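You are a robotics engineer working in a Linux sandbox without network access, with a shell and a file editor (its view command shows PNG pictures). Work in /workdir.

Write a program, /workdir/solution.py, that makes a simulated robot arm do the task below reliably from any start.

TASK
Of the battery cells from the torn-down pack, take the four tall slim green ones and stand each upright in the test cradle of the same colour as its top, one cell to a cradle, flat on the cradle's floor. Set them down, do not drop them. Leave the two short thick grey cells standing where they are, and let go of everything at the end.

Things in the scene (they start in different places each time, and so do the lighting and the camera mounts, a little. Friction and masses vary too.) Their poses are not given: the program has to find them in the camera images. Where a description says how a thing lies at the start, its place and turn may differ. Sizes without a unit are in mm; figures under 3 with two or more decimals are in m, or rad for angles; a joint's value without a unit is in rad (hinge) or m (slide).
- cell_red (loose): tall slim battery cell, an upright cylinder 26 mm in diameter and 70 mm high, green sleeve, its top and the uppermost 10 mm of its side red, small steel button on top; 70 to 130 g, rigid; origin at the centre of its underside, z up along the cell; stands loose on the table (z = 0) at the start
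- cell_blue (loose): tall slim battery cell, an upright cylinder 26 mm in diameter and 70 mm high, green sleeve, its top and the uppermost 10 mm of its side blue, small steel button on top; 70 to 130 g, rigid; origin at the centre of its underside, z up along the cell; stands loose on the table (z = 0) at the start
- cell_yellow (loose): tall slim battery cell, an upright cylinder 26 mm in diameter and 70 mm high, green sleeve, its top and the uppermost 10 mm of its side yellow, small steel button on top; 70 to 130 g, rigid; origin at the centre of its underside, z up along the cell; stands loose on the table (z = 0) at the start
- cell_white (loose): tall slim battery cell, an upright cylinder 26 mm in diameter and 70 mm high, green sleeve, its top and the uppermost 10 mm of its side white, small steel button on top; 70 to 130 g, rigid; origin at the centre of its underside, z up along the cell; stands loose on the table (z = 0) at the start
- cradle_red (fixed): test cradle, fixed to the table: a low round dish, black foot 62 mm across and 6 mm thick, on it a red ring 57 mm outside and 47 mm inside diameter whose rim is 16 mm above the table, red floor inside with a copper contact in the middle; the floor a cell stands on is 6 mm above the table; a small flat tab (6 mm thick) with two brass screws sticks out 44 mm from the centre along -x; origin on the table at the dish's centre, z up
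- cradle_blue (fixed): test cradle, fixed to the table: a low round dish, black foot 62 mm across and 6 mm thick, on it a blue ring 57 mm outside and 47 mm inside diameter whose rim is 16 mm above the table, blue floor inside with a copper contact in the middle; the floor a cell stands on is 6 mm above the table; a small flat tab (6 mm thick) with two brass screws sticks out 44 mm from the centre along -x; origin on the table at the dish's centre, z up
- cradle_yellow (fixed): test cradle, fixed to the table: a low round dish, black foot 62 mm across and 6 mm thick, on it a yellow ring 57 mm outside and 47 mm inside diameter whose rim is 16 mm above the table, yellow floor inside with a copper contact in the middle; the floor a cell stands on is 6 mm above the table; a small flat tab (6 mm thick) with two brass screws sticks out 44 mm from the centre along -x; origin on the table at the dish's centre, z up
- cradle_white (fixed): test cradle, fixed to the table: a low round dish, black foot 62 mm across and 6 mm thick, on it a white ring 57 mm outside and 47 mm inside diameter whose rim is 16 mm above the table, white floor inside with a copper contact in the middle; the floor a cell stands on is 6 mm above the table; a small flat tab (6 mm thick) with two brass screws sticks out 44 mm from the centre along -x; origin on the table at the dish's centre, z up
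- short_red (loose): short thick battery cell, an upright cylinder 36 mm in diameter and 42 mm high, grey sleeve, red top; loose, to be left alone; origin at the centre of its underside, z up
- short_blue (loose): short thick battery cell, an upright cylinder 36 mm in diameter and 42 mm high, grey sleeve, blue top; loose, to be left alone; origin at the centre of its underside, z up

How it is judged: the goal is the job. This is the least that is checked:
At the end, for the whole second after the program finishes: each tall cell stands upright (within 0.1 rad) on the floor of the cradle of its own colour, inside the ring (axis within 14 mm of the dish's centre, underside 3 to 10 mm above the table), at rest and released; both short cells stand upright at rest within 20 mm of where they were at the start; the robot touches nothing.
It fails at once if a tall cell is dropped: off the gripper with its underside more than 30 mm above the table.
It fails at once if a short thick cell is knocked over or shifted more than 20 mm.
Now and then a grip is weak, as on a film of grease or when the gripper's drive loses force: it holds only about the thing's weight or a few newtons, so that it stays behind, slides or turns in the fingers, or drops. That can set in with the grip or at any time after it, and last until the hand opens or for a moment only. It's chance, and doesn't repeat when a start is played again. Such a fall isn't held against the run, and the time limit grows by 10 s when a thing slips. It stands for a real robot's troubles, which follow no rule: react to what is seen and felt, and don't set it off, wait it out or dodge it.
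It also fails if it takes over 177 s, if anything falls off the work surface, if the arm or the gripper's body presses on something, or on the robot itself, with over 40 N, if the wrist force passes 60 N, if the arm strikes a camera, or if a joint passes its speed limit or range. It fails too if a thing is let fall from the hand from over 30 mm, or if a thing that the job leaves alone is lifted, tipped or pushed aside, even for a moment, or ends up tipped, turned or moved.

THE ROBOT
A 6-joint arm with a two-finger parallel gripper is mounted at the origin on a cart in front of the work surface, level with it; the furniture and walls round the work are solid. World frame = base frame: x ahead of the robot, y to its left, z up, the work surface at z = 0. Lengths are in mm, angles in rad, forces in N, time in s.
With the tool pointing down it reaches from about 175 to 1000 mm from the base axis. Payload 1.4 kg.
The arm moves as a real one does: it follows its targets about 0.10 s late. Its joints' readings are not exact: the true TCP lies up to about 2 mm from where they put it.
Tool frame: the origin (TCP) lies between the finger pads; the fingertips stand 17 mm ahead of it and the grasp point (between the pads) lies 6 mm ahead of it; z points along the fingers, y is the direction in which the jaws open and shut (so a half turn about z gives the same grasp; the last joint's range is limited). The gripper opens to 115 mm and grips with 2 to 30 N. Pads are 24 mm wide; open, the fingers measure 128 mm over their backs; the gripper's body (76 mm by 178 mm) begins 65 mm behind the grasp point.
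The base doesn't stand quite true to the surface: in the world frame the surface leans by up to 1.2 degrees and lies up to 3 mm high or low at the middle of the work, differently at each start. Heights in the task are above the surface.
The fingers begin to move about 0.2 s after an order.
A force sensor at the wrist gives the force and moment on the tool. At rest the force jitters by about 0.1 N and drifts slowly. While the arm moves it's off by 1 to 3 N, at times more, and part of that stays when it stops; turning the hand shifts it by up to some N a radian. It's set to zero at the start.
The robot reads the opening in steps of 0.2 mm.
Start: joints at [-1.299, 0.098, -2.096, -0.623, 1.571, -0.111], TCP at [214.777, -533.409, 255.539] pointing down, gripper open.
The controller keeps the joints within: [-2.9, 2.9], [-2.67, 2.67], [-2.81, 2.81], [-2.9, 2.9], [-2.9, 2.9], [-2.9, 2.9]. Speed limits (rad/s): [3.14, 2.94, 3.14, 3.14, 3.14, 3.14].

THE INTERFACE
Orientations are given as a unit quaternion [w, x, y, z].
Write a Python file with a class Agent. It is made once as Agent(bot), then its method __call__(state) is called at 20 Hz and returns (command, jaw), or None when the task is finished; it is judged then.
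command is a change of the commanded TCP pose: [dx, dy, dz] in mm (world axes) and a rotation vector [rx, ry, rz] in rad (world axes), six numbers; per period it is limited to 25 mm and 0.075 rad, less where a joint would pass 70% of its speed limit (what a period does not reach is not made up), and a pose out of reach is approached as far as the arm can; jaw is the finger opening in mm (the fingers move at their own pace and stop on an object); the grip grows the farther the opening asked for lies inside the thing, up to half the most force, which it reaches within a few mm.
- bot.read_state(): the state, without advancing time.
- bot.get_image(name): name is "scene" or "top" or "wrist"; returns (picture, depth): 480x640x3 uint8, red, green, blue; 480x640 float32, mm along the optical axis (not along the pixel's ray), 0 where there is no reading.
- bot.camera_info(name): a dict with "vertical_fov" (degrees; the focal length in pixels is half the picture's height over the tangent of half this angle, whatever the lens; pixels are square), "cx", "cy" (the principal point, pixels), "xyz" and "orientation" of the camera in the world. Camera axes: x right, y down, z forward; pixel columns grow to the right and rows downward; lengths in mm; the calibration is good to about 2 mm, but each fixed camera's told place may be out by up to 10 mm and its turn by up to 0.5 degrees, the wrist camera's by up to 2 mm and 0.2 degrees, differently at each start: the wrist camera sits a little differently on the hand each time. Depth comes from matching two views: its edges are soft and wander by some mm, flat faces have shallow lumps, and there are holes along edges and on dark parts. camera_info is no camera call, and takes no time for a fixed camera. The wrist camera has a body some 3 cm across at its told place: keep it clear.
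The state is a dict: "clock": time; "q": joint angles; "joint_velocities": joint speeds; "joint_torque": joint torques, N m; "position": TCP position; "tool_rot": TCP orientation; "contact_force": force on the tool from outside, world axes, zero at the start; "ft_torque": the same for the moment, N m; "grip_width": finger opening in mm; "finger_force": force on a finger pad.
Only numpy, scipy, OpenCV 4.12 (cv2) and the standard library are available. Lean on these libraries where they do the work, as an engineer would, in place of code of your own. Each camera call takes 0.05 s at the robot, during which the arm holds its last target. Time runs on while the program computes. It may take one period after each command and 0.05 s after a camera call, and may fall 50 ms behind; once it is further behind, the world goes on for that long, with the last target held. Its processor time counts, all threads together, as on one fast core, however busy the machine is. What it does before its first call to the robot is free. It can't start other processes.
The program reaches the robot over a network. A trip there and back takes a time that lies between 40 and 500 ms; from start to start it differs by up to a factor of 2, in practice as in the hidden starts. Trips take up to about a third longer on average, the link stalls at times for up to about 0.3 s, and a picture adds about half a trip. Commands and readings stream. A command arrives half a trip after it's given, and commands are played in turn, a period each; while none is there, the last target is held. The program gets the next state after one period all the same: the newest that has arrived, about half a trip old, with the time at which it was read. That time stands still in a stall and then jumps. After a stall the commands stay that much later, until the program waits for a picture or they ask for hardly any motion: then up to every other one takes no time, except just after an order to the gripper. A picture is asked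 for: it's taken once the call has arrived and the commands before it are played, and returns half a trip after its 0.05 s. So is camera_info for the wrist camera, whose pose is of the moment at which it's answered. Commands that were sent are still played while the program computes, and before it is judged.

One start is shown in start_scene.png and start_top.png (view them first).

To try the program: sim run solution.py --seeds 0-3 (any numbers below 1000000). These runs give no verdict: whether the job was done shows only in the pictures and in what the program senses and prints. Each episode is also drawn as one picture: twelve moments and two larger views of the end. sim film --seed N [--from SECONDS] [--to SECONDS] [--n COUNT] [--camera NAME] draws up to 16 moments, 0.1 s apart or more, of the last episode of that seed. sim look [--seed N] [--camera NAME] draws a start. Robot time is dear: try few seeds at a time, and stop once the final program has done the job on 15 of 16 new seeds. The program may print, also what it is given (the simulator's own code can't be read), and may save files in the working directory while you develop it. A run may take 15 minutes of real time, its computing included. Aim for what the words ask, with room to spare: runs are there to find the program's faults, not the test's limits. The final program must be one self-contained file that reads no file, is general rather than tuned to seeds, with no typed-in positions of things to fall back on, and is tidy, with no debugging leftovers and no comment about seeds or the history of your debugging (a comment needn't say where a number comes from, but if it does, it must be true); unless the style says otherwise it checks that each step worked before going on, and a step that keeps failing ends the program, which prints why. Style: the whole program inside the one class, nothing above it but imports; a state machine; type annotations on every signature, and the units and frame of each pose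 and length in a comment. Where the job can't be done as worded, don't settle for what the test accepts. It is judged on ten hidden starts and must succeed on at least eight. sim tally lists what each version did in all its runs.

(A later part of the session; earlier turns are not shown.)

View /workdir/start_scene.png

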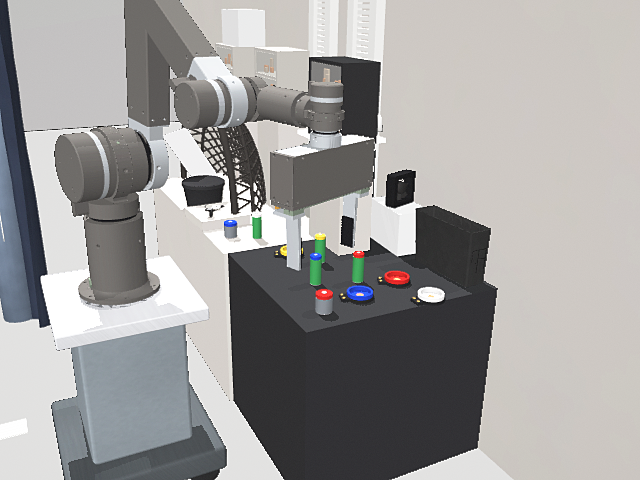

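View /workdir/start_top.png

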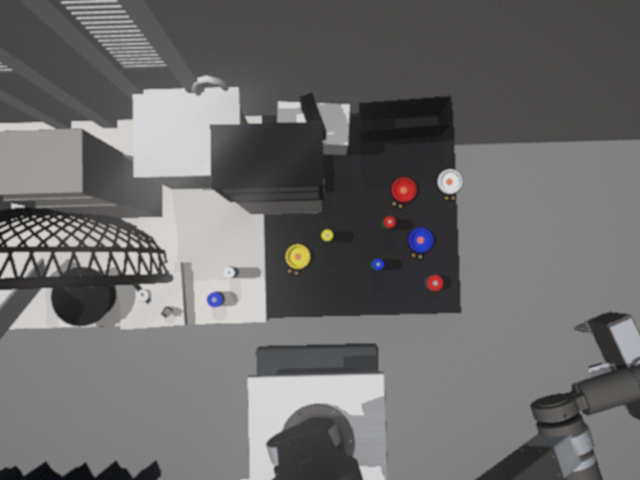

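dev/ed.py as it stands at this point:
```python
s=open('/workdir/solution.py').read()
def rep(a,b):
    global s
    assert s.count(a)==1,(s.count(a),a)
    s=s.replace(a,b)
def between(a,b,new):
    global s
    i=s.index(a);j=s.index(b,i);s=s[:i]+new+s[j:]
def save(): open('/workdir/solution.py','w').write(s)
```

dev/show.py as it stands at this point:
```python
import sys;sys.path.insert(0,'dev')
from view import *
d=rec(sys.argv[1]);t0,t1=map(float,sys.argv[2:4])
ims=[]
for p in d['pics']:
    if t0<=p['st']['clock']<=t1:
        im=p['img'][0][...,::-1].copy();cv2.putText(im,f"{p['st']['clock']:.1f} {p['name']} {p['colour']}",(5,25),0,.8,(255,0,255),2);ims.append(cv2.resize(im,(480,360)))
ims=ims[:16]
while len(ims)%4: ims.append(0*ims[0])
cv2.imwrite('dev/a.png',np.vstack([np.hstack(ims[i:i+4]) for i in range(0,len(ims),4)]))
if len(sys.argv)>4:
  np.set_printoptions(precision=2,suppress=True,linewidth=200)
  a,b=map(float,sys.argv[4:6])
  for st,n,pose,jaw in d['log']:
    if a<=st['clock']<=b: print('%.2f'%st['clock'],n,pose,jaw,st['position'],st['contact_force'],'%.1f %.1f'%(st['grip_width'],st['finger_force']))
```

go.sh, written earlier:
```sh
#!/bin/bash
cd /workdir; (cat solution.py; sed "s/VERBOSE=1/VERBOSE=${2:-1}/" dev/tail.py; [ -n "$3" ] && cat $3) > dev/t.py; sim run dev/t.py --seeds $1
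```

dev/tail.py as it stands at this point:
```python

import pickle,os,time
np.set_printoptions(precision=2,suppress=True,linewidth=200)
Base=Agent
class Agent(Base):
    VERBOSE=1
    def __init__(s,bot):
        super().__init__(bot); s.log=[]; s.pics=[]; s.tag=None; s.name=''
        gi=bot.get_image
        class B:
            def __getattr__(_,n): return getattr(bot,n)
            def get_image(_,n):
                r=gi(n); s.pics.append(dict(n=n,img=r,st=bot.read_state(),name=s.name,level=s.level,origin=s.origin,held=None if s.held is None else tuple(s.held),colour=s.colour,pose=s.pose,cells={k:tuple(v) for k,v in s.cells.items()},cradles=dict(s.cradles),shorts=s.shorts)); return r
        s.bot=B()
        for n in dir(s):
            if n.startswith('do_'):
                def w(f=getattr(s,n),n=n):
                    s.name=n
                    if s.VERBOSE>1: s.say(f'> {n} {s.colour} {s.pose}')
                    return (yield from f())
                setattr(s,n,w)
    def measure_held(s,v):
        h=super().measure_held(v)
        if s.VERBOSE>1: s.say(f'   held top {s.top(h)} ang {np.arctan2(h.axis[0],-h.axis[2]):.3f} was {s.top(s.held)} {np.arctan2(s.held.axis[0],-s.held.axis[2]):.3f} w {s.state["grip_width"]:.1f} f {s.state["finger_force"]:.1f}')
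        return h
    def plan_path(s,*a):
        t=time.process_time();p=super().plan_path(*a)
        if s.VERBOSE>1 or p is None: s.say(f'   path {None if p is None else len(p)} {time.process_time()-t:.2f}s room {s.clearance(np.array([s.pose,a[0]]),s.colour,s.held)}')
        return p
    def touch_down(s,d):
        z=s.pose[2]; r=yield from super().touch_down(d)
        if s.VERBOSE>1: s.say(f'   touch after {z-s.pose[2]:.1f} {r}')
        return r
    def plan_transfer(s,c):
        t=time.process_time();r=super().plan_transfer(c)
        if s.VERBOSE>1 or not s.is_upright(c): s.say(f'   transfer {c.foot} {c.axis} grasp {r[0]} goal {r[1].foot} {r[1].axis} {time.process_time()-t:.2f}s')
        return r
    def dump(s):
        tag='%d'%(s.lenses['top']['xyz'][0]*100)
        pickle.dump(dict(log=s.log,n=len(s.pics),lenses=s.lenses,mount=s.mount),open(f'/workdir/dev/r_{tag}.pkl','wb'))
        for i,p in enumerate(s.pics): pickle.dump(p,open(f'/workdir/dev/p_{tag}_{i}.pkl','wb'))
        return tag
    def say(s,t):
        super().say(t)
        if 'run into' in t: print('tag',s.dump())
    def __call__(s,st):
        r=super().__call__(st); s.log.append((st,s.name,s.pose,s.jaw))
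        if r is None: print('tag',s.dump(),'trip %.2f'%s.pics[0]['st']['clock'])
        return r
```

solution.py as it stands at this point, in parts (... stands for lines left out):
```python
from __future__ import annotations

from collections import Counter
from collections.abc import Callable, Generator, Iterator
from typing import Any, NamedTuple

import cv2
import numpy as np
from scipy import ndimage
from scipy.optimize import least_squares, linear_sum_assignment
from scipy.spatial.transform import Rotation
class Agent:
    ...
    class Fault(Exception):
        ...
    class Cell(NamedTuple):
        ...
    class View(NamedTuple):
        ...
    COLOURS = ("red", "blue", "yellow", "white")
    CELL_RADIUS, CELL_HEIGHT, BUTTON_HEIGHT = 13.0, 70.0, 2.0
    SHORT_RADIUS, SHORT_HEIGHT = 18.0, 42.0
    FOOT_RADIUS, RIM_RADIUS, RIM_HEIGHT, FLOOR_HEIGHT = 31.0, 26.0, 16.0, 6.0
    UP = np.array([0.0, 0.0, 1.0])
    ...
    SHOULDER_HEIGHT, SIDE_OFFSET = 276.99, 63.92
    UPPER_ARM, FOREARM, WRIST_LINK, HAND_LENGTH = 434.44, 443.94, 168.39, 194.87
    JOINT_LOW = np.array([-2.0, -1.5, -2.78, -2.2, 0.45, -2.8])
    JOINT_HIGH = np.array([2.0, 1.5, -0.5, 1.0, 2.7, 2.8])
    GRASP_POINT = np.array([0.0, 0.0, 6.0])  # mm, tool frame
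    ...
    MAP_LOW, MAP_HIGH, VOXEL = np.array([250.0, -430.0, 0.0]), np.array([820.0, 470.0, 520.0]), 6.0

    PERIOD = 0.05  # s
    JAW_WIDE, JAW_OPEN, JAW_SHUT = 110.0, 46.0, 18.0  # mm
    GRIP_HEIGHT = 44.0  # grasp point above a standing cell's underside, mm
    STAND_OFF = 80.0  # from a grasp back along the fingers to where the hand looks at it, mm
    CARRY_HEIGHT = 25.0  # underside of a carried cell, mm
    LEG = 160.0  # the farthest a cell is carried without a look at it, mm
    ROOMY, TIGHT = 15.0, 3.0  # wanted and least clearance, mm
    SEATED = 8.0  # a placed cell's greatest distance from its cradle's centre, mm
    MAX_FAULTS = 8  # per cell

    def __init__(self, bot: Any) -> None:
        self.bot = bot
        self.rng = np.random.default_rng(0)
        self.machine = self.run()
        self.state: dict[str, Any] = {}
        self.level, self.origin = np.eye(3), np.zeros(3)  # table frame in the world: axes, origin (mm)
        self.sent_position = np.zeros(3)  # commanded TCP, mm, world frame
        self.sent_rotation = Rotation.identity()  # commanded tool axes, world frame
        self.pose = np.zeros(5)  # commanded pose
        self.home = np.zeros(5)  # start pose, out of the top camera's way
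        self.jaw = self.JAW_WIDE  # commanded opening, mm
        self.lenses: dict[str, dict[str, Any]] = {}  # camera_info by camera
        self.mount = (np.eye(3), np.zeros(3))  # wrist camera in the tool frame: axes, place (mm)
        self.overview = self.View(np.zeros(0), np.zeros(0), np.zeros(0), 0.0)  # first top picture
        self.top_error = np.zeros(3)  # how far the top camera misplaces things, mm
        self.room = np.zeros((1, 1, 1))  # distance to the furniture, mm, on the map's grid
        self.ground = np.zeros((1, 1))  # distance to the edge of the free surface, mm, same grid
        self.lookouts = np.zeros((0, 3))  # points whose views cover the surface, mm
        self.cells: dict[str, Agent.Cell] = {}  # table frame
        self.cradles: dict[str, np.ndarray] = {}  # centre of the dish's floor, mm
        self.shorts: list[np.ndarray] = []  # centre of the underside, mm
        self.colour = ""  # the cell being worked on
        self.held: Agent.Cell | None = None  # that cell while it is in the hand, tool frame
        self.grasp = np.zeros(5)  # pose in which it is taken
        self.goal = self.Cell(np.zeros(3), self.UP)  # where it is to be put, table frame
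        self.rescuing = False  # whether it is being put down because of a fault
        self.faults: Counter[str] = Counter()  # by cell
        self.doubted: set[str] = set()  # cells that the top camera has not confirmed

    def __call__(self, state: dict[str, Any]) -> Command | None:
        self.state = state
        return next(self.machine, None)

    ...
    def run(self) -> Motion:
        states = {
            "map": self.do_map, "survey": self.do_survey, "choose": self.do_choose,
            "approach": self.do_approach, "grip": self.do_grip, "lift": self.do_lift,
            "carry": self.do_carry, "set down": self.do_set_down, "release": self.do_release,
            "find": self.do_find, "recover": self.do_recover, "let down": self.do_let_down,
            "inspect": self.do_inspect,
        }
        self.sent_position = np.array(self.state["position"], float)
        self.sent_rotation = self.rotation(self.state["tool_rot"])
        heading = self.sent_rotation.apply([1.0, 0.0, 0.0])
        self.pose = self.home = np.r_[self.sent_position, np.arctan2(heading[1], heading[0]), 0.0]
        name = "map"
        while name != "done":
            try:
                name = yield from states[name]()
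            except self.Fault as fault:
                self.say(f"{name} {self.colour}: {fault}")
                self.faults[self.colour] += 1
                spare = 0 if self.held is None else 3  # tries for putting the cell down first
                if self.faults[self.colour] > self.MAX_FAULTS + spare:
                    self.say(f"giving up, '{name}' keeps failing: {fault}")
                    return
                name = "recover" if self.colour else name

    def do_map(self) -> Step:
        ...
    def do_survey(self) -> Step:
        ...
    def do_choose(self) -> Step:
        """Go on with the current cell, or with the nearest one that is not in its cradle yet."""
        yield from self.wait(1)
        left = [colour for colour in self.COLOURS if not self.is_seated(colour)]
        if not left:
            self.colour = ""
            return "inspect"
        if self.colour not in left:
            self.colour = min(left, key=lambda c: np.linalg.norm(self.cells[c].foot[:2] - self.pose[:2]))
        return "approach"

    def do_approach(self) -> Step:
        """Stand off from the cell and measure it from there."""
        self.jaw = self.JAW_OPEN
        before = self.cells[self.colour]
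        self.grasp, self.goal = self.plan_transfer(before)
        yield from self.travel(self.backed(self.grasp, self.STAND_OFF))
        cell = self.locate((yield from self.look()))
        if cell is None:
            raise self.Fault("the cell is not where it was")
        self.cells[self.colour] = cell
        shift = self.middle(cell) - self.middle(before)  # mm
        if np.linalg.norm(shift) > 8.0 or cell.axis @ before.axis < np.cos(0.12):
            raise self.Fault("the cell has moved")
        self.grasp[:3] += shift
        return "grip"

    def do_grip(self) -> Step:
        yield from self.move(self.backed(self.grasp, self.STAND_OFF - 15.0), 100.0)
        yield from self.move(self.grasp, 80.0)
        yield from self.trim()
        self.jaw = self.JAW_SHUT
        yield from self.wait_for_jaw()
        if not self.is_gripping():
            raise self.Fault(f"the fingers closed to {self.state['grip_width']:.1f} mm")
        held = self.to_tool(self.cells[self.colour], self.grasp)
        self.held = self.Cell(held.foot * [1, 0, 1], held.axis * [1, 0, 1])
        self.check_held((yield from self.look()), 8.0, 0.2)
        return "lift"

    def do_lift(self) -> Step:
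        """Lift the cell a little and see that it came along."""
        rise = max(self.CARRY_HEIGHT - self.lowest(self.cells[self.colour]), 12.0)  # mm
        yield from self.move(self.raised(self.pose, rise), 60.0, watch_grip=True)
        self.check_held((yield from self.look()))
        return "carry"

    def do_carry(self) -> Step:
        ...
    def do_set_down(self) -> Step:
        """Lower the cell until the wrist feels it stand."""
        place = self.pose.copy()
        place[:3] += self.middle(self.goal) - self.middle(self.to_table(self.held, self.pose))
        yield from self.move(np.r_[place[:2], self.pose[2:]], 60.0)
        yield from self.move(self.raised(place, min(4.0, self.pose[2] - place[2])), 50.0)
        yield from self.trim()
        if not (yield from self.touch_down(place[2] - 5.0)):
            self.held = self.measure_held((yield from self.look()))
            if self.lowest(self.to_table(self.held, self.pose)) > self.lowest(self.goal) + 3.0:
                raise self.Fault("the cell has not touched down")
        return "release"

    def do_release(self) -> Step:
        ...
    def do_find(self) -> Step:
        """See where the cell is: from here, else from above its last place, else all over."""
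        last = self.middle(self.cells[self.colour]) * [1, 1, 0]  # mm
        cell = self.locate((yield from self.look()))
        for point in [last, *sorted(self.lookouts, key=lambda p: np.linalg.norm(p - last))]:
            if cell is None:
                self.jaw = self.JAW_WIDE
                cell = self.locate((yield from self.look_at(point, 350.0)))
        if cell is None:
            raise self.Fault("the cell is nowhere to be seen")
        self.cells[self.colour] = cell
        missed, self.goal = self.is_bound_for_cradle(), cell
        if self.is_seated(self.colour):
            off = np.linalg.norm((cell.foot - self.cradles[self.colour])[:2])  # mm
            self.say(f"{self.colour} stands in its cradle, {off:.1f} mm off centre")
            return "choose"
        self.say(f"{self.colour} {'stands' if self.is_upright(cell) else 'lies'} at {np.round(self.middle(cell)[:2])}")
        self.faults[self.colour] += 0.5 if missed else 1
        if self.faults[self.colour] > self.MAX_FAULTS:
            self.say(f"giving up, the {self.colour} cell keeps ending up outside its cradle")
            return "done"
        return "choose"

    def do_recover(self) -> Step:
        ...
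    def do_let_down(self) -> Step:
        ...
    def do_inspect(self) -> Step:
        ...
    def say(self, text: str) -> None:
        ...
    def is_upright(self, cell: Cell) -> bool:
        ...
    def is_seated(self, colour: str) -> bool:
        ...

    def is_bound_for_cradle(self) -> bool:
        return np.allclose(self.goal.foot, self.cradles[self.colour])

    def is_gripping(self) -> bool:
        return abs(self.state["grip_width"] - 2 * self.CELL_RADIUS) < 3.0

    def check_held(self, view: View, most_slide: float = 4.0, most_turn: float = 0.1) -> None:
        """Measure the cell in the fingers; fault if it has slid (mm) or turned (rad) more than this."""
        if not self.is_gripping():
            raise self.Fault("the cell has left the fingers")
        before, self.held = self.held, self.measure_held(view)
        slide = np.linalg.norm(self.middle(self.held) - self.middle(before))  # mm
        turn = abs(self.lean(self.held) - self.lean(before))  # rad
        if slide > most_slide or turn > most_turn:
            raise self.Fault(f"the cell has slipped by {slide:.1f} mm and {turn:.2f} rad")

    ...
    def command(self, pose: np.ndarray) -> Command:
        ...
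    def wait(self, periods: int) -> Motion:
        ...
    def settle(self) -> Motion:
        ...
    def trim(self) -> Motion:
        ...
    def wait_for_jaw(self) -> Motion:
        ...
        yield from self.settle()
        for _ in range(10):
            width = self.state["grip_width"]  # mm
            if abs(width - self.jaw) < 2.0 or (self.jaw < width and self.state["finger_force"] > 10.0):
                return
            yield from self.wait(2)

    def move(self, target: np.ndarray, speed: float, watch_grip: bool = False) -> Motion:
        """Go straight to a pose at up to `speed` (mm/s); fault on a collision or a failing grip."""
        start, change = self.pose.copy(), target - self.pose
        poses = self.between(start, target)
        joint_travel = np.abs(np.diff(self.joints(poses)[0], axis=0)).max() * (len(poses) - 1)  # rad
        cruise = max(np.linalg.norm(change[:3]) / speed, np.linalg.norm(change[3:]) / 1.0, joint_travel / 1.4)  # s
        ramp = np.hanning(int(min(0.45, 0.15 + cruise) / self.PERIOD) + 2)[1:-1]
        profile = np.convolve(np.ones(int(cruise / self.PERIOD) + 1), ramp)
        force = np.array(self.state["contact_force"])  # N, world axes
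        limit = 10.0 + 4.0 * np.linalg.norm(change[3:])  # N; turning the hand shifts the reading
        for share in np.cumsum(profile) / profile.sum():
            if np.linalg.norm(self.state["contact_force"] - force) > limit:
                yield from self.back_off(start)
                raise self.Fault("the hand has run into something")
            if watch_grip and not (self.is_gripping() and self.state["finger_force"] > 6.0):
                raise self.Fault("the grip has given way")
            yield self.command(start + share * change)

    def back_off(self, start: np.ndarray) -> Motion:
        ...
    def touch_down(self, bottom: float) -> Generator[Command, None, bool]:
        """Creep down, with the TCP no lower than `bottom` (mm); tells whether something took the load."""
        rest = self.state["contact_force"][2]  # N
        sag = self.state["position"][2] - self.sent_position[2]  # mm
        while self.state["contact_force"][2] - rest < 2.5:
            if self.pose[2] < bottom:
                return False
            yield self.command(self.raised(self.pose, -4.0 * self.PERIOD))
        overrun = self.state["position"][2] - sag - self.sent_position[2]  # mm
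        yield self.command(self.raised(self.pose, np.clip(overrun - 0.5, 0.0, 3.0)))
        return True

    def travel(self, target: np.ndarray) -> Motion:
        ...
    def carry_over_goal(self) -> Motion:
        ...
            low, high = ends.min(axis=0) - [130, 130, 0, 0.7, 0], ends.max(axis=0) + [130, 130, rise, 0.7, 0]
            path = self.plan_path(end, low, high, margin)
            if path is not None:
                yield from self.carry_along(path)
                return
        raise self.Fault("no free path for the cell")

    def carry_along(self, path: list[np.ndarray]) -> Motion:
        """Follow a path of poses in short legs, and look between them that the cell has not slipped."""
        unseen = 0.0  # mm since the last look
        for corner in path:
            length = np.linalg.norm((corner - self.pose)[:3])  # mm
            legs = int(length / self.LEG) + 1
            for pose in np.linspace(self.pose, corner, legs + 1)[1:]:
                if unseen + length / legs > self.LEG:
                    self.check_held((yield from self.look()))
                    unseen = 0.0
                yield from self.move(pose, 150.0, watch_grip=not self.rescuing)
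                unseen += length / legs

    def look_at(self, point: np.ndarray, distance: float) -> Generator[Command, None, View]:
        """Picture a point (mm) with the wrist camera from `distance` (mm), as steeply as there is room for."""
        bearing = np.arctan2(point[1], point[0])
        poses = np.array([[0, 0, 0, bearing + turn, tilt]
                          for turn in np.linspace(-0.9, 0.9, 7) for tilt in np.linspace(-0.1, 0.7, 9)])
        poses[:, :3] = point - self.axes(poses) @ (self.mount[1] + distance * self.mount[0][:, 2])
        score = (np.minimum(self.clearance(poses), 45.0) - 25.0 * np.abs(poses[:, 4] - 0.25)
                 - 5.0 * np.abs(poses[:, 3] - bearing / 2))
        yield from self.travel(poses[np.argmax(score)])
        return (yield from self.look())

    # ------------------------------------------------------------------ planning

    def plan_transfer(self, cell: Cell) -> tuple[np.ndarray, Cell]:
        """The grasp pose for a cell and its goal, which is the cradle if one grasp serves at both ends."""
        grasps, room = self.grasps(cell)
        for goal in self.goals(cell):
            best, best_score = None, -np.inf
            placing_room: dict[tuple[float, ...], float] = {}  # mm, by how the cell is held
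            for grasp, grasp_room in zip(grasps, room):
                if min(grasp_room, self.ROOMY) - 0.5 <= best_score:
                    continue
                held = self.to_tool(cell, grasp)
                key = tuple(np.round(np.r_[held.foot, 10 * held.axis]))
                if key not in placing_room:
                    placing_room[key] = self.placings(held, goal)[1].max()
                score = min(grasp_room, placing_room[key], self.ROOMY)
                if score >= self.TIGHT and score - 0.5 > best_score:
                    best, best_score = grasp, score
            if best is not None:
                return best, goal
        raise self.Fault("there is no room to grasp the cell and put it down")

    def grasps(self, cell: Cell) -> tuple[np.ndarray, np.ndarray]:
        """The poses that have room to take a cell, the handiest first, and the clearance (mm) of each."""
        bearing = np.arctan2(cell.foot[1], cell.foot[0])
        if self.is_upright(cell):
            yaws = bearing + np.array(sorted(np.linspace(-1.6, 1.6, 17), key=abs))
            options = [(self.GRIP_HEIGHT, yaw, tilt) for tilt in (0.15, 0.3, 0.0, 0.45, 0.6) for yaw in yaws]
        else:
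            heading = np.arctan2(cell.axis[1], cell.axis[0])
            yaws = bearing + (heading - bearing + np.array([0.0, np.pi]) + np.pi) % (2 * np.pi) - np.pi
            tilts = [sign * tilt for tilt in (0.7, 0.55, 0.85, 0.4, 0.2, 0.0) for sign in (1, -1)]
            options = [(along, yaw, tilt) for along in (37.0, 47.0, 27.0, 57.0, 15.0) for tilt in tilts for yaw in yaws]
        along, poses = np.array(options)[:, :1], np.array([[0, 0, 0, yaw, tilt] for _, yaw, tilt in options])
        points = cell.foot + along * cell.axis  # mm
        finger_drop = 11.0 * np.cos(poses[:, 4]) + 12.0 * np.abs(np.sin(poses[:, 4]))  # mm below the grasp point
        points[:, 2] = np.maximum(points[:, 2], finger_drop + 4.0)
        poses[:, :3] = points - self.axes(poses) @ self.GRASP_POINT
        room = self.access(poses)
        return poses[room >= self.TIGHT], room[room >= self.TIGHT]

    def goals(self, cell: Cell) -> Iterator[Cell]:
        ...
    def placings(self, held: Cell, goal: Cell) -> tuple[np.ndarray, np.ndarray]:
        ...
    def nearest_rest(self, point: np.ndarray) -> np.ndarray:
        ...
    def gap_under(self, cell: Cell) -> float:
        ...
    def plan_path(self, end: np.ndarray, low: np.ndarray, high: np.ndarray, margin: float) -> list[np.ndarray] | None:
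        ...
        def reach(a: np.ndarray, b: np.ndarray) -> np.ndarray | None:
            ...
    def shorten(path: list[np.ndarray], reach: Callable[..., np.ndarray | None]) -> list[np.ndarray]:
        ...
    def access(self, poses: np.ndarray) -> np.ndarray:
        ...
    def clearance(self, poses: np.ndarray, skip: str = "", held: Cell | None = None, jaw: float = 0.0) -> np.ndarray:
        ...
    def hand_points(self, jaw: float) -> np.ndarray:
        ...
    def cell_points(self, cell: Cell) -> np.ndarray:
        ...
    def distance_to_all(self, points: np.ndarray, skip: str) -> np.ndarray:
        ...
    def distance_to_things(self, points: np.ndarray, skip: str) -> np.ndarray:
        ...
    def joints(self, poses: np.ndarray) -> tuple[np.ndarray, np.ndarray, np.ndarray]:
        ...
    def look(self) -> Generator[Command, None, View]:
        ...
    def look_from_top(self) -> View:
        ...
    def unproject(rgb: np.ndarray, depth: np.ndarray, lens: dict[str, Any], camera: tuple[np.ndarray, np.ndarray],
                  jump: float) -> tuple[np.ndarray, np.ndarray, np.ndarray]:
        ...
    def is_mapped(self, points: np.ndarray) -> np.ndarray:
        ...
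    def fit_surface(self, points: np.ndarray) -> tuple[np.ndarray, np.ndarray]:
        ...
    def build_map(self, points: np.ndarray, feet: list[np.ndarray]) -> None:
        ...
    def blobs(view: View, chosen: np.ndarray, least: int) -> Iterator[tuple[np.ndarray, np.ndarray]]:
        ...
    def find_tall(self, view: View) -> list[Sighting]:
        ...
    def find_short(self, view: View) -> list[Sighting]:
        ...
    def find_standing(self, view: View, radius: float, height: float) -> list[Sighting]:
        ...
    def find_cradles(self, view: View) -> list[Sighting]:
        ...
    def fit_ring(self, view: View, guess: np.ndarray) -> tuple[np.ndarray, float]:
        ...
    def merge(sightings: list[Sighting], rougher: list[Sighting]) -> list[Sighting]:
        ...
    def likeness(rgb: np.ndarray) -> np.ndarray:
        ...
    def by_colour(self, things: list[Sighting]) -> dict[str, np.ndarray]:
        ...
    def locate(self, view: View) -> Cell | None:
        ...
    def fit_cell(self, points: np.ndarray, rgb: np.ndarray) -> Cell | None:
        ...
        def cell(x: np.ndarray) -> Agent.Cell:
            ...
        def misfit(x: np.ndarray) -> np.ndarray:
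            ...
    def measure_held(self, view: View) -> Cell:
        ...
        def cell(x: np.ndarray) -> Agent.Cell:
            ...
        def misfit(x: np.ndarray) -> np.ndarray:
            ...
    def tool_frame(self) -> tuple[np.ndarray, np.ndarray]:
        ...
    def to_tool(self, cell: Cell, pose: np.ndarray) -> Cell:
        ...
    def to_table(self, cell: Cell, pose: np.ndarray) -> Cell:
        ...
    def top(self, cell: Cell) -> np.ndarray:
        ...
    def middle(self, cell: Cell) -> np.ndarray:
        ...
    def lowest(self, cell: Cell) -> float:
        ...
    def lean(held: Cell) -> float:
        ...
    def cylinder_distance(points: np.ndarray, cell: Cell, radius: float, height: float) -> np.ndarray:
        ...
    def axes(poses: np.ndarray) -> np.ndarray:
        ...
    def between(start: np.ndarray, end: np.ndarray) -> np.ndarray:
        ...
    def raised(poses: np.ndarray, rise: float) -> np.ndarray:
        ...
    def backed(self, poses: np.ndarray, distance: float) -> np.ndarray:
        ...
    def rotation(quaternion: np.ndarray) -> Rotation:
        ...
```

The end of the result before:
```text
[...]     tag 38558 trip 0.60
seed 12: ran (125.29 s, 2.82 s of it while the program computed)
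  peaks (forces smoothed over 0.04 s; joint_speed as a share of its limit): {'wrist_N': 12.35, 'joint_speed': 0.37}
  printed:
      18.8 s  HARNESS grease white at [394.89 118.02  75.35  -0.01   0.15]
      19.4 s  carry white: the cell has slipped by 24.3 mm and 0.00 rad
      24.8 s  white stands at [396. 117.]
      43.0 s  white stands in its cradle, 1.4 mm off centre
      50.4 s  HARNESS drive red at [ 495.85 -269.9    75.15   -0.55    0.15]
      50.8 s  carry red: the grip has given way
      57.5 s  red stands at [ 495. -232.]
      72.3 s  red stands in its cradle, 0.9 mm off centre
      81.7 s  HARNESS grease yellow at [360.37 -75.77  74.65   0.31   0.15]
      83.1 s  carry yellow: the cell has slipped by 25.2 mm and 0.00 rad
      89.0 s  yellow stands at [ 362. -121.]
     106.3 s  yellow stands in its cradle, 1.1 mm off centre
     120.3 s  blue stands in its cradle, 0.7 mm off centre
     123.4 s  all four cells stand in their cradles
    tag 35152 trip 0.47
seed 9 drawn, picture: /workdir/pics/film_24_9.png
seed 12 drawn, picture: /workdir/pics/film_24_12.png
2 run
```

```bash
cd /workdir; python3 - <<'E'
import pickle,numpy as np
np.set_printoptions(precision=1,suppress=True,linewidth=250)
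for tag in ('38558','35152'):
    L=pickle.load(open(f'dev/r_{tag}.pkl','rb'))['log'];run=[]
    for st,n,p,j in L+[(None,'',0,0)]:
        if n=='do_carry': run.append((st['clock'],st['contact_force'][2],st['finger_force']))
        elif run:
            r=np.array(run);f=np.convolve(r[:,1],np.ones(5)/5,'valid');print('%.1f-%.1f'%(r[0,0],r[-1,0]),(f-f[0])[::4]);run=[]
E
```

```text
18.8-23.3 [ 0.  -0.2 -0.4 -0.1 -0.1 -0.2 -0.2  0.1  0.7  0.8  0.7  0.7  0.1  0.6  0.5  0.6]
37.0-40.7 [ 0.   0.   0.1  0.3  0.2  0.   0.3  0.2  0.1  0.  -0.   0.1 -0.2]
54.1-55.7 [ 0.  -0.  -0.1 -0.4  0. ]
68.2-70.2 [ 0.  -0.1 -0.2  0.3  1.1  0.7  0.8]
93.8-97.7 [ 0.  -0.   0.2  0.1  0.   0.2  0.2  0.3  0.2  0.  -0.   0.2 -0.1 -0.1]
112.0-116.0 [ 0.   0.1 -0.2 -0.5  0.1  0.4 -0.2  0.1  0.1  0.1  0.   0.1  0.2  0.3 -0.1]
17.0-19.0 [ 0.   0.1  0.1  0.1  0.1  0.3 -0. ]
30.5-36.8 [ 0.   0.1  0.3  0.2  0.2  0.2  0.1 -0.1  0.   0.3  0.1  0.2  0.   0.2  0.4  0.3  0.1  0.2  0.  -0.1 -0.1  0.1 -0.4 -0.1]
49.6-50.8 [ 0.   0.  -0.   0.4]
63.7-65.8 [ 0.  -0.1  0.   0.2 -0.3 -0.5 -0.7 -0.4]
79.8-82.7 [0.  0.2 0.1 0.2 0.  0.2 0.2 0.6 1.1 0.9]
95.6-100.8 [ 0.  -0.1  0.1  0.1  0.1  0.1  0.2  0.2  0.4  0.2 -0.1 -0.3 -0.  -0.1 -0.2 -0.   0.1  0.3 -0.1 -0.2]
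112.9-114.6 [0.  0.2 0.5 0.3 0.2 0.2]
```

```bash
cd /workdir; python3 - <<'E'
import sys;sys.path.insert(0,'dev')
from ed import *
between("    def carry_along(","    def look_at(",'''    def carry_along(self, path: list[np.ndarray]) -> Motion:
        """Follow a path of poses; look at the cell after each short leg and whenever the hand feels lighter."""
        unseen, load = 0.0, np.mean(self.lifts)  # mm since the last look; the force then, N

        def is_lighter() -> bool:
            return self.is_grip_failing() or np.mean(self.lifts) - load > 0.6

        for corner in path:
            while not np.allclose(self.pose, corner):
                length = np.linalg.norm((corner - self.pose)[:3])  # mm
                legs = int(length / self.LEG) + 1
                if unseen + length / legs > self.LEG or is_lighter():
                    self.check_held((yield from self.look()))
                    unseen, load = 0.0, np.mean(self.lifts)
                stopped = yield from self.move(self.pose + (corner - self.pose) / legs, 150.0, is_lighter)
                unseen += np.inf if stopped else length / legs

''')
between("    def move(","        start, change",'''    def move(self, target: np.ndarray, speed: float,
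             stop: Callable[[], bool] | None = None) -> Generator[Command, None, bool]:
        """Go straight to a pose at up to `speed` (mm/s); tells whether `stop` cut it short. Faults on a collision."""
''')
rep('''            if watch_grip and not (self.is_gripping() and self.state["finger_force"] > 6.0):
                raise self.Fault("the grip has given way")
            yield self.command(start + share * change)
''','''            if stop is not None and stop():
                return True
            yield self.command(start + share * change)
        return False
''')
rep('''60.0, watch_grip=True)''','''60.0, self.is_grip_failing)''')
rep('''    def check_held(''','''    def is_grip_failing(self) -> bool:
        """Whether the cell is gone or, unless it is already being rescued, the fingers have lost their force."""
        return not self.is_gripping() or (self.state["finger_force"] < 6.0 and not self.rescuing)

    def check_held(''')
rep('''        if not self.is_gripping():
            raise self.Fault("the cell has left the fingers")''','''        if self.is_grip_failing():
            raise self.Fault("the grip has given way")''')
rep('''        self.state = state
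        return''','''        self.state = state
        self.lifts.append(state["contact_force"][2])
        return''')
rep('''        self.level, self.origin = np.eye''','''        self.lifts: deque[float] = deque(maxlen=5)  # the latest upward forces on the wrist, N
        self.level, self.origin = np.eye''')
rep("import Counter","import Counter, deque")
rep("LEG = 160.0","LEG = 200.0")
rep("            options = [(self.GRIP_HEIGHT, yaw, tilt) for tilt in (0.15, 0.3, 0.0, 0.45, 0.6) for yaw in yaws]","            tilts = [0.15, 0.3, 0.0, 0.45, 0.6, -0.2, 0.75, 0.9]\n            options = [(self.GRIP_HEIGHT, yaw, tilt) for tilt in tilts for yaw in yaws]")
rep('''        missed, self.goal = self.is_bound_for_cradle(), cell
''','')
rep('''        self.faults[self.colour] += 0.5 if missed else 1
''','''        self.faults[self.colour] += 1
''')
rep("MAX_FAULTS = 8  # per cell","MAX_FAULTS = 10  # per cell; each time it is found outside its cradle counts too")
save()
E
dev/go.sh 13-14 1 dev/h_slip.py; dev/go.sh 15-17 1 dev/h_tip.py
```

```text
seed 13: ran (165.99 s, 5.68 s of it while the program computed)
  peaks (forces smoothed over 0.04 s; joint_speed as a share of its limit): {'wrist_N': 9.57, 'joint_speed': 0.36}
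  printed:
      18.8 s     path None 0.59s room [24.  9.]
      20.5 s  HARNESS grease blue at [391.8  -45.51  75.02  -0.33   0.14]
      21.5 s  carry blue: the cell has slipped by 25.6 mm and 0.01 rad
      27.1 s  blue stands at [385. -68.]
      33.0 s  grip blue: the grip has given way
      38.5 s  blue stands at [384. -67.]
      44.6 s     path None 0.65s room [19.63  9.  ]
      56.5 s  blue stands in its cradle, 1.7 mm off centre
      63.8 s     path None 0.75s room [48.  9.]
      66.1 s  HARNESS drive yellow at [ 494.33 -128.55   75.15    0.57    0.29]
      66.6 s  carry yellow: the grip has given way
      72.1 s  yellow stands at [ 495. -129.]
      94.7 s  yellow stands in its cradle, 1.2 mm off centre
     103.7 s     path None 0.61s room [48.36  9.  ]
     105.5 s  HARNESS grease red at [ 432.31 -115.1    75.34   -0.37    0.15]
     106.4 s  carry red: the cell has slipped by 26.2 mm and 0.00 rad
     112.0 s  red stands at [ 431. -113.]
     118.9 s     path None 0.48s room [14.92  9.  ]
     130.0 s  red stands in its cradle, 1.9 mm off centre
     138.1 s  lift white: the cell has slipped by 25.7 mm and 0.00 rad
     143.7 s  white stands at [ 423. -264.]
     160.8 s  white stands in its cradle, 3.3 mm off centre
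     164.1 s  all four cells stand in their cradles
    tag 40647 trip 0.54
seed 14: ran (112.57 s, 3.38 s of it while the program computed)
  peaks (forces smoothed over 0.04 s; joint_speed as a share of its limit): {'wrist_N': 8.77, 'joint_speed': 0.44}
  printed:
      18.0 s     path None 0.68s room [18.  9.]
      19.9 s  HARNESS grease white at [476.07  65.01  74.56   0.03   0.45]
      21.0 s  carry white: the cell has slipped by 25.7 mm and 0.01 rad
      26.3 s  white stands at [480.  27.]
      45.7 s  white stands in its cradle, 3.0 mm off centre
      52.9 s  HARNESS drive blue at [ 543.98 -192.01   75.63   -0.25    0.15]
      54.0 s  carry blue: the grip has given way
      59.4 s  blue stands in its cradle, 1.5 mm off centre
      67.9 s  HARNESS grease red at [ 346.29 -167.31   75.47   -0.53    0.15]
      69.2 s  carry red: the cell has slipped by 23.2 mm and 0.01 rad
      74.6 s  red stands at [ 347. -165.]
      90.8 s  red stands in its cradle, 0.5 mm off centre
     106.8 s  yellow stands in its cradle, 0.8 mm off centre
     110.8 s  all four cells stand in their cradles
    tag 35383 trip 0.45
seed 13 drawn, picture: /workdir/pics/film_26_13.png
seed 14 drawn, picture: /workdir/pics/film_26_14.png
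2 run
seed 15: ran (131.1 s, 5.95 s of it while the program computed)
  peaks (forces smoothed over 0.04 s; joint_speed as a share of its limit): {'wrist_N': 10.66, 'joint_speed': 0.44}
  printed:
      20.0 s  HARNESS tip yellow [465.64 184.    56.73  -0.87   0.8 ]
      20.9 s  carry yellow: harness drop
      26.0 s  yellow lies at [452. 201.]
      26.1 s     transfer [474.88 174.25  12.72] [-0.64  0.77 -0.  ] grasp [449.21 205.1   24.77   2.26  -0.55] goal [ 465.47 -146.38    6.  ] [0. 0. 1.] 0.25s
      35.9 s     path None 0.85s room [19.46  9.  ]
      50.4 s  yellow stands in its cradle, 1.5 mm off centre
      60.7 s  HARNESS tip red [ 511.86 -242.21   56.93   -0.63   -0.35]
      61.6 s  carry red: harness drop
      64.7 s  red lies at [ 531. -253.]
      64.8 s     transfer [ 502.45 -232.75   12.57] [ 0.81 -0.59 -0.  ] grasp [ 542.19 -261.98   24.33   -0.63   -0.4 ] goal [ 550.72 -161.13    6.  ] [0. 0. 1.] 0.20s
      71.5 s     path None 0.79s room [22.5  9. ]
      71.5 s     path None 0.77s room [22.5  9. ]
      84.9 s  red stands in its cradle, 1.5 mm off centre
     107.1 s  white stands in its cradle, 4.2 mm off centre
     125.9 s  blue stands in its cradle, 1.2 mm off centre
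     129.2 s  all four cells stand in their cradles
    tag 36796 trip 0.53
seed 16: ran (178.96 s, 6.0 s of it while the program computed)
  peaks (forces smoothed over 0.04 s; joint_speed as a share of its limit): {'wrist_N': 18.47, 'joint_speed': 0.44}
  printed:
      20.7 s  HARNESS tip red [387.52 207.44  56.4    0.07  -0.05]
      21.6 s  carry red: harness drop
      25.0 s  red lies at [412. 209.]
      25.1 s     transfer [376.97 206.16  13.25] [ 1.    0.07 -0.  ] grasp [389.6  207.03  24.33   0.07   0.4 ] goal [369.25  76.86  13.  ] [-0.32  0.95  0.  ] 0.54s
      43.5 s  red lies at [359. 109.]
      43.5 s     transfer [369.74  75.78  12.49] [-0.31  0.95 -0.01] grasp [350.9  133.65  24.73  -1.26   0.7 ] goal [464.19  21.02   6.  ] [0. 0. 1.] 0.42s
      65.4 s  red stands in its cradle, 2.1 mm off centre
      76.4 s  lift blue: the cell has slipped by 24.9 mm and 0.01 rad
      82.6 s  blue stands at [ 462. -115.]
      90.6 s  HARNESS tip blue [ 462.7  -116.7    56.93    0.78    0.65]
      91.5 s  carry blue: harness drop
      94.9 s  blue lies at [ 446. -132.]
      95.0 s     transfer [ 470.67 -107.02   11.43] [-0.71 -0.71 -0.01] grasp [ 460.06 -117.62   21.     -2.36    0.  ] goal [ 592.77 -185.33   13.  ] [-0.88 -0.48  0.  ] 0.52s
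     115.6 s  blue lies at [ 563. -203.]
     115.7 s     transfer [ 594.55 -187.33   13.  ] [-0.89 -0.45 -0.  ] grasp [ 539.73 -215.23   24.24   -2.67   -0.85] goal [ 498.21 -288.16    6.  ] [0. 0. 1.] 0.15s
     123.5 s     path None 0.52s room [31.1  9. ]
     123.5 s     path None 0.54s room [31.1  9. ]
     137.3 s  blue stands in its cradle, 0.5 mm off centre
     157.5 s  white stands in its cradle, 1.2 mm off centre
     174.3 s  yellow stands in its cradle, 3.2 mm off centre
     177.0 s  all four cells stand in their cradles
    tag 36579 trip 0.66
seed 17: ran (164.65 s, 3.82 s of it while the program computed)
  peaks (forces smoothed over 0.04 s; joint_speed as a share of its limit): {'wrist_N': 21.13, 'joint_speed': 0.44}
  printed:
      21.1 s  HARNESS tip red [435.9   27.1   56.93   0.96   0.65]
      22.0 s  carry red: harness drop
      25.6 s  red lies at [422.   9.]
      25.6 s     transfer [442.08  37.27  11.23] [-0.59 -0.81  0.  ] grasp [424.85  13.53  24.33  -2.2   -0.4 ] goal [382.  -4.   0.] [0. 0. 1.] 0.41s
      46.7 s  red stands at [383.  -4.]
      67.9 s  red stands in its cradle, 1.7 mm off centre
      77.7 s  HARNESS tip blue [437.44 -97.97  56.93  -1.14   0.65]
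      78.6 s  carry blue: harness drop
      82.2 s  blue lies at [429. -78.]
      82.3 s     transfer [ 443.18 -110.18   11.85] [-0.41  0.91 -0.  ] grasp [426.9  -73.5   24.77  -1.15   0.55] goal [430. -46.   0.] [0. 0. 1.] 0.59s
     102.5 s  blue stands at [431. -47.]
     122.9 s  blue stands in its cradle, 1.4 mm off centre
     141.5 s  white stands in its cradle, 1.7 mm off centre
     160.2 s  yellow stands in its cradle, 2.3 mm off centre
     162.6 s  all four cells stand in their cradles
    tag 37949 trip 0.68
seed 15 drawn, picture: /workdir/pics/film_29_15.png
seed 16 drawn, picture: /workdir/pics/film_29_16.png
seed 17 drawn, picture: /workdir/pics/film_29_17.png
3 run
```

```bash
cd /workdir; cat > dev/peaks.py <<'E'
import pickle,numpy as np,sys,itertools
np.set_printoptions(precision=2,suppress=True,linewidth=250)
for tag in sys.argv[1:]:
    L=pickle.load(open(f'dev/r_{tag}.pkl','rb'))['log'];T={}
    for n,g in itertools.groupby(L,key=lambda l:l[1]):
        g=list(g);F=np.array([l[0]['contact_force'] for l in g]);d=np.linalg.norm(F-F[0],axis=1);k=d.argmax()
        T.setdefault(n,[]).append(g[-1][0]['clock']-g[0][0]['clock'])
        if d[k]>8: print(tag,n,'%.1f'%g[k][0]['clock'],F[0],F[k],g[k][2])
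    print({k:np.round(v,1) for k,v in T.items()})
E
python3 dev/peaks.py 36579 37949 36796; python3 dev/show.py 37949 24 48
```

View /workdir/dev/a.png

```text
36579 do_release 41.0 [-1.27  7.35  6.95] [-3.62  7.14 18.95] [365.23  88.71  23.14   1.9    0.4 ]
36579 do_approach 48.8 [-0.17  7.62  1.39] [ 0.04 -1.54  2.53] [334.95 182.66  85.92  -1.26   0.7 ]
36579 do_approach 99.8 [3.07 5.41 2.13] [-3.93  1.53  0.16] [ 460.06 -117.62  101.     -2.36    0.  ]
36579 do_release 155.2 [1.47 1.75 4.91] [ 0.93  3.34 13.21] [ 368.72 -262.8    54.97   -0.42    0.15]
{'do_map': array([0.]), 'do_survey': array([10.8]), 'do_choose': array([0., 0., 0., 0., 0., 0., 0., 0., 0., 0.]), 'do_approach': array([1.3, 2. , 5.5, 4.8, 0.5, 4.8, 1.6, 3. , 1.7]), 'do_grip': array([4. , 4. , 3.9, 3.9, 3.8, 3.8, 3.8, 3.9, 4. ]), 'do_lift': array([1.5, 1.6, 1.6, 1.5, 1.6, 1.6, 1.6, 1.6, 1.6]), 'do_carry': array([2.4, 3.6, 4.2, 2.7, 3.6, 7.7, 4.8, 2.5]), 'do_recover': array([0.2, 0.7, 0.3]), 'do_release': array([2.3, 1.9, 1.8, 2.3, 2.3, 1.8, 1.8, 1.8, 1.8]), 'do_find': array([0.3, 0.3, 0.3, 0.2, 0.2, 0.2, 0.3, 0.2, 0.3]), 'do_set_down': array([4.2, 3.7, 2.7, 4. , 3.8, 3.9, 4. ]), 'do_inspect': array([2.3])}
37949 do_release 44.3 [-1.07 -2.02  6.04] [-4.27 -1.25 19.59] [385.64  10.91  26.79  -1.81   1.17]
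37949 do_release 65.5 [-2.63 -2.78  4.11] [-4.7  -3.91 13.01] [347.14 242.68  54.08   0.41   0.15]
37949 do_release 157.7 [-1.19  0.17  1.79] [-3.13  1.56 11.59] [ 343.71 -261.62   54.05   -0.45    0.15]
{'do_map': array([0.]), 'do_survey': array([10.5]), 'do_choose': array([0., 0., 0., 0., 0., 0., 0., 0., 0.]), 'do_approach': array([1.5, 4.9, 4.2, 2. , 1.1, 3.3, 3.7, 1.3]), 'do_grip': array([4. , 4. , 3.9, 4. , 4. , 3.9, 4. , 4. ]), 'do_lift': array([1.6, 1.7, 1.6, 1.6, 1.6, 1.6, 1.6, 1.6]), 'do_carry': array([2.9, 3.4, 4.1, 2.8, 5.3, 4.2, 2.1, 4.4]), 'do_recover': array([0.2, 0.2]), 'do_release': array([2.4, 1.9, 1.9, 2.4, 2.3, 2. , 1.8, 1.9]), 'do_find': array([0.3, 0.3, 0.2, 0.2, 0.2, 0.2, 0.3, 0.2]), 'do_set_down': array([4.2, 4.3, 4.8, 4.2, 4.2, 4.2]), 'do_inspect': array([1.9])}
{'do_map': array([0.]), 'do_survey': array([10.3]), 'do_choose': array([0., 0., 0., 0., 0., 0., 0.]), 'do_approach': array([1.1, 4.1, 3.5, 0.9, 3.9, 2.1]), 'do_grip': array([3.7, 3.7, 3.7, 3.6, 3.7, 3.7]), 'do_lift': array([1.5, 1.5, 1.5, 1.6, 1.5, 1.5]), 'do_carry': array([2.9, 8.3, 2.3, 7.4, 6.6, 4.9]), 'do_recover': array([0.2, 0.2]), 'do_release': array([2.1, 1.7, 2.1, 1.7, 1.7, 1.8]), 'do_find': array([2.2, 0.3, 0.2, 0.2, 0.3, 0.2]), 'do_set_down': array([4.1, 3.9, 3.8, 3.9]), 'do_inspect': array([2.9])}
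```

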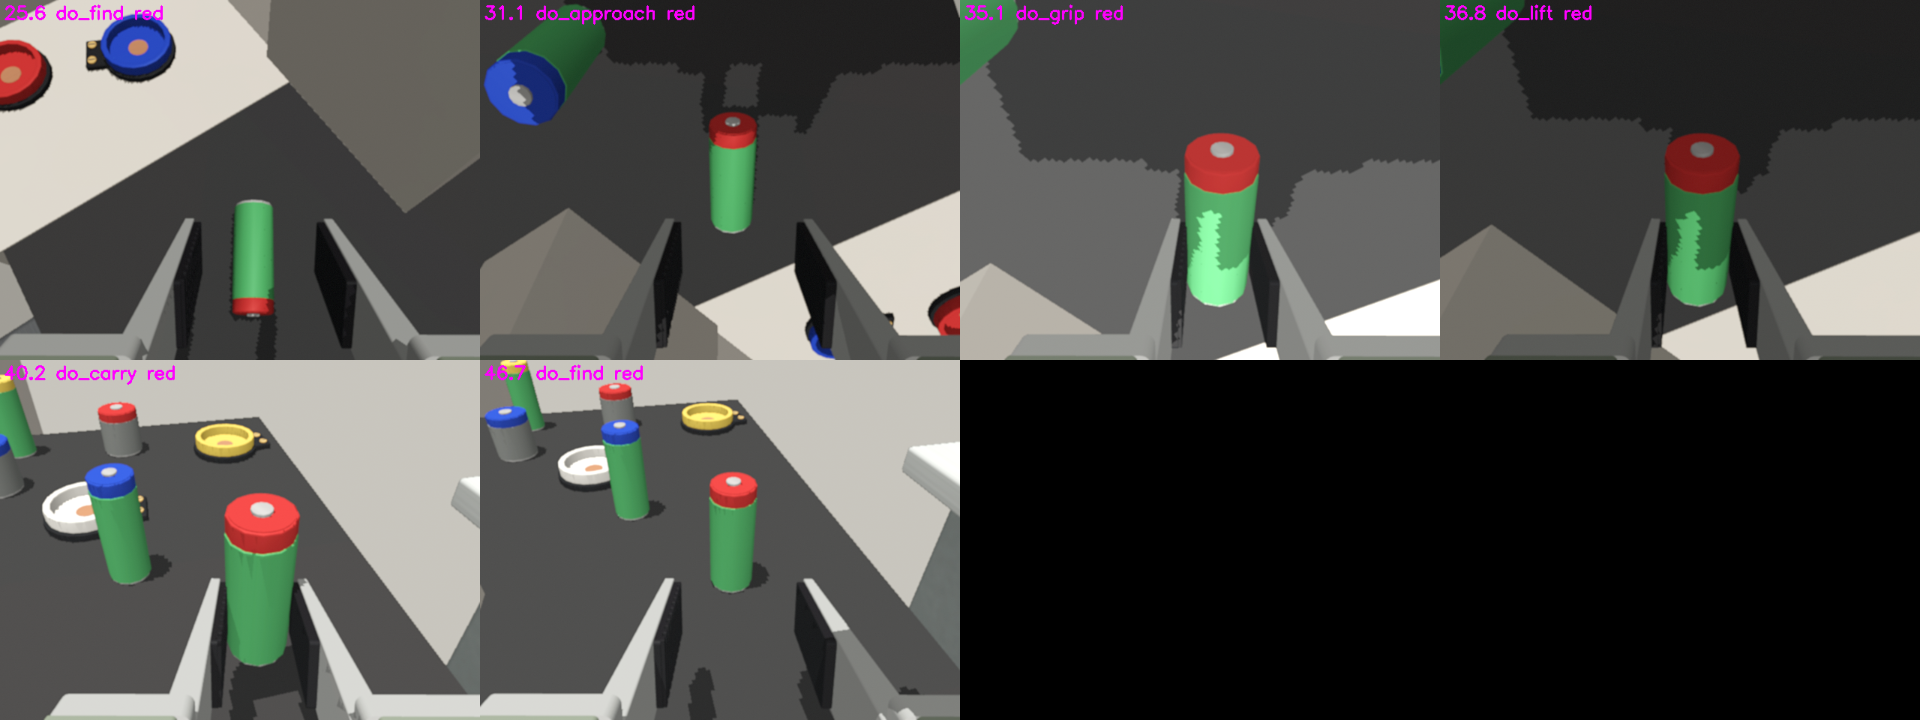

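```bash
cd /workdir; python3 - <<'E'
import sys;sys.path.insert(0,'dev')
from ed import *
between('''        """Go on with the current cell''','''        yield from self.travel(self.backed''','''        """Plan for the current cell, or else for the nearest unplaced one that there is room to take."""
        yield from self.wait(1)
        left = [colour for colour in self.COLOURS if not self.is_seated(colour)]
        if not left:
            self.colour = ""
            return "inspect"
        left.sort(key=lambda c: (c != self.colour, np.linalg.norm(self.cells[c].foot[:2] - self.pose[:2])))
        for colour in left:
            self.colour = colour
            plan = self.plan_transfer(self.cells[colour])
            if plan is not None:
                self.grasp, self.goal = plan
                return "approach"
        raise self.Fault("there is no room to grasp the cell and put it down")

    def do_approach(self) -> Step:
        """Stand off from the cell and measure it from there."""
        self.jaw = self.JAW_OPEN
        before = self.cells[self.colour]
''')
rep('''def plan_transfer(self, cell: Cell) -> tuple[np.ndarray, Cell]:''','''def plan_transfer(self, cell: Cell) -> tuple[np.ndarray, Cell] | None:''')
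rep('''                return best, goal
        raise self.Fault("there is no room to grasp the cell and put it down")''','''                return best, goal
        return None''')
rep("for goal in self.goals(cell):","for goal in self.goals(cell) if len(grasps) else []:")
rep("-4.0 * self.PERIOD","-3.0 * self.PERIOD")
rep("self.raised(place, min(4.0,","self.raised(place, min(3.0,")
save()
s=open('dev/tail.py').read()
s=s.replace("        if s.VERBOSE>1 or not s.is_upright(c)","        if r is None: s.say(f'   no transfer {c}')\n        elif s.VERBOSE>1 or not s.is_upright(c)")
open('dev/tail.py','w').write(s)
E
cat > dev/h_rim.py <<'E'

Dev=Agent
class Agent(Dev):
    """harness: loosen the jaws as the cell crosses its cradle's rim"""
    def __init__(s,bot):
        super().__init__(bot); s.done=set(); s.weak=None
        rs=bot.read_state; s.bot.__class__.read_state=lambda _: s.fake(rs())
    def fake(s,st):
        if s.weak and s.jaw<20 and s.held is not None: st=dict(st,finger_force=15.0,grip_width=25.6)
        return st
    def __call__(s,st):
        r=super().__call__(s.fake(st))
        if r is None: return r
        if s.name=='do_carry' and s.colour not in s.done and len(s.done)<2 and np.linalg.norm(s.pose[:2]-s.goal.foot[:2])<(60,90)[len(s.done)]:
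            s.done.add(s.colour); s.weak=1; s.say(f'HARNESS rim {s.colour} at {s.pose} cradle {s.goal.foot}')
        if s.jaw>30: s.weak=None
        return (r[0],26.3) if s.weak else r
E
dev/go.sh 18-20 1 dev/h_rim.py
```

```text
seed 18: ran (104.91 s, 2.33 s of it while the program computed)
  peaks (forces smoothed over 0.04 s; joint_speed as a share of its limit): {'wrist_N': 8.95, 'joint_speed': 0.44}
  printed:
      19.5 s  HARNESS rim white at [471.44 118.56  74.66   0.16   0.45] cradle [466.93 175.04   6.  ]
      20.7 s  carry white: the cell has slipped by 21.5 mm and 0.00 rad
      26.4 s  white stands in its cradle, 2.7 mm off centre
      35.5 s  HARNESS rim blue at [ 539.88 -162.03   75.13   -0.29    0.15] cradle [ 623.64 -185.87    6.  ]
      36.8 s  carry blue: the cell is not seen between the fingers
      37.5 s  recover blue: the cell is not seen between the fingers
      38.9 s  lowering the cell by feel alone
      50.5 s  blue stands at [ 563. -173.]
      65.3 s  blue stands in its cradle, 2.0 mm off centre
      83.4 s  red stands in its cradle, 1.8 mm off centre
     100.2 s  yellow stands in its cradle, 1.8 mm off centre
     103.0 s  all four cells stand in their cradles
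    tag 34001 trip 0.57
seed 19: ran (176.17 s, 12.58 s of it while the program computed)
  peaks (forces smoothed over 0.04 s; joint_speed as a share of its limit): {'wrist_N': 8.91, 'joint_speed': 0.42}
  printed:
      19.8 s  lift red: the cell has slipped by 25.2 mm and 0.00 rad
      26.3 s  red stands at [404. 269.]
      38.1 s  HARNESS rim red at [398.89 -44.97  75.12   1.45   0.3 ] cradle [424.32 -98.31   6.  ]
      39.5 s  carry red: the cell has slipped by 28.1 mm and 0.70 rad
      40.3 s  recover red: no room to right the cell
      47.1 s  red lies at [431. -26.]
      47.1 s     no transfer Cell(foot=array([422.45,   8.16,  12.66]), axis=array([ 0.23, -0.97, -0.01]))
      49.6 s  approach blue: the cell has moved
      52.1 s  blue stands at [456. -15.]
      58.7 s     path None 0.49s room [5.23 9.  ]
      64.5 s  HARNESS rim blue at [ 548.05 -192.14   75.58    0.02    0.3 ] cradle [ 626.14 -157.45    6.  ]
      66.0 s  carry blue: the cell has slipped by 11.9 mm and 1.33 rad
      72.0 s  blue lies at [ 613. -159.]
      72.2 s     no transfer Cell(foot=array([ 579.36, -164.61,   33.64]), axis=array([ 0.96,  0.16, -0.24]))
      72.2 s     transfer [422.45   8.16  12.66] [ 0.23 -0.97 -0.01] grasp [436.56 -51.04  24.73   1.8    0.7 ] goal [424.32 -98.31   6.  ] [0. 0. 1.] 0.05s
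      81.7 s     path None 0.60s room [11.82  9.  ]
      81.7 s     path None 0.65s room [11.82  9.  ]
      84.6 s  carry red: the cell has slipped by 10.0 mm and 0.30 rad
      93.2 s  red lies at [408. -45.]
      93.3 s     transfer [398.95 -12.09  11.98] [ 0.26 -0.93  0.25] grasp [409.43 -50.4   25.7    1.84   0.7 ] goal [424.32 -98.31   6.  ] [0. 0. 1.] 0.36s
     113.5 s  red stands in its cradle, 1.5 mm off centre
     136.2 s  white stands in its cradle, 2.6 mm off centre
     136.3 s     no transfer Cell(foot=array([ 579.36, -164.61,   33.64]), axis=array([ 0.96,  0.16, -0.24]))
     161.3 s  yellow stands in its cradle, 1.3 mm off centre
     161.3 s     no transfer Cell(foot=array([ 579.36, -164.61,   33.64]), axis=array([ 0.96,  0.16, -0.24]))
     161.3 s  choose blue: there is no room to grasp the cell and put it down
     166.7 s  blue lies at [ 614. -159.]
     166.8 s     no transfer Cell(foot=array([ 580.32, -164.21,   33.78]), axis=array([ 0.96,  0.16, -0.23]))
     166.8 s  choose blue: there is no room to grasp the cell and put it down
     170.2 s  blue lies at [ 614. -159.]
     170.2 s     no transfer Cell(foot=array([ 579.96, -164.15,   33.89]), axis=array([ 0.96,  0.15, -0.24]))
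     170.2 s  choose blue: there is no room to grasp the cell and put it down
     173.6 s  blue lies at [ 614. -159.]
     173.7 s     no transfer Cell(foot=array([ 580.02, -163.98,   33.77]), axis=array([ 0.96,  0.15, -0.23]))
     173.7 s  choose blue: there is no room to grasp the cell and put it down
     173.7 s  giving up, 'choose' keeps failing: there is no room to grasp the cell and put it down
    tag 35856 trip 0.62
seed 20: ran (168.14 s, 4.38 s of it while the program computed)
  peaks (forces smoothed over 0.04 s; joint_speed as a share of its limit): {'wrist_N': 8.87, 'joint_speed': 0.41}
  printed:
      23.6 s  HARNESS rim white at [ 557.79 -276.08   76.66    0.21    0.15] cradle [ 592.32 -322.48    6.  ]
      24.9 s  carry white: the cell has slipped by 23.4 mm and 0.72 rad
      26.9 s  recover white: the cell is not seen between the fingers
      28.1 s  lowering the cell by feel alone
      37.5 s  white lies at [ 668. -319.]
      37.5 s     transfer [ 701.05 -308.6    12.32] [-0.96 -0.29  0.  ] grasp [ 653.07 -323.12   24.77    0.29    0.55] goal [ 592.32 -322.48    6.  ] [0. 0. 1.] 0.12s
      44.1 s     path None 0.72s room [-6.  9.]
      59.2 s  white stands in its cradle, 0.9 mm off centre
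      77.9 s  HARNESS rim red at [376.29 163.52  76.    -1.02   0.15] cradle [385.23 248.69   6.  ]
      79.1 s  carry red: the cell has slipped by 27.1 mm and 0.60 rad
      79.7 s  recover red: no room to right the cell
      85.3 s  red lies at [396. 180.]
      85.4 s     transfer [408.   147.08  11.79] [-0.34  0.94 -0.  ] grasp [387.94 202.92  24.33  -1.23   0.4 ] goal [400.  20.   0.] [0. 0. 1.] 0.08s
     105.0 s  red stands at [401.  19.]
     123.7 s  red stands in its cradle, 0.2 mm off centre
     141.7 s  yellow stands in its cradle, 1.1 mm off centre
     162.0 s  blue stands in its cradle, 1.1 mm off centre
     166.4 s  all four cells stand in their cradles
    tag 38091 trip 0.43
seed 18 drawn, picture: /workdir/pics/film_32_18.png
seed 19 drawn, picture: /workdir/pics/film_32_19.png
seed 20 drawn, picture: /workdir/pics/film_32_20.png
3 run
```

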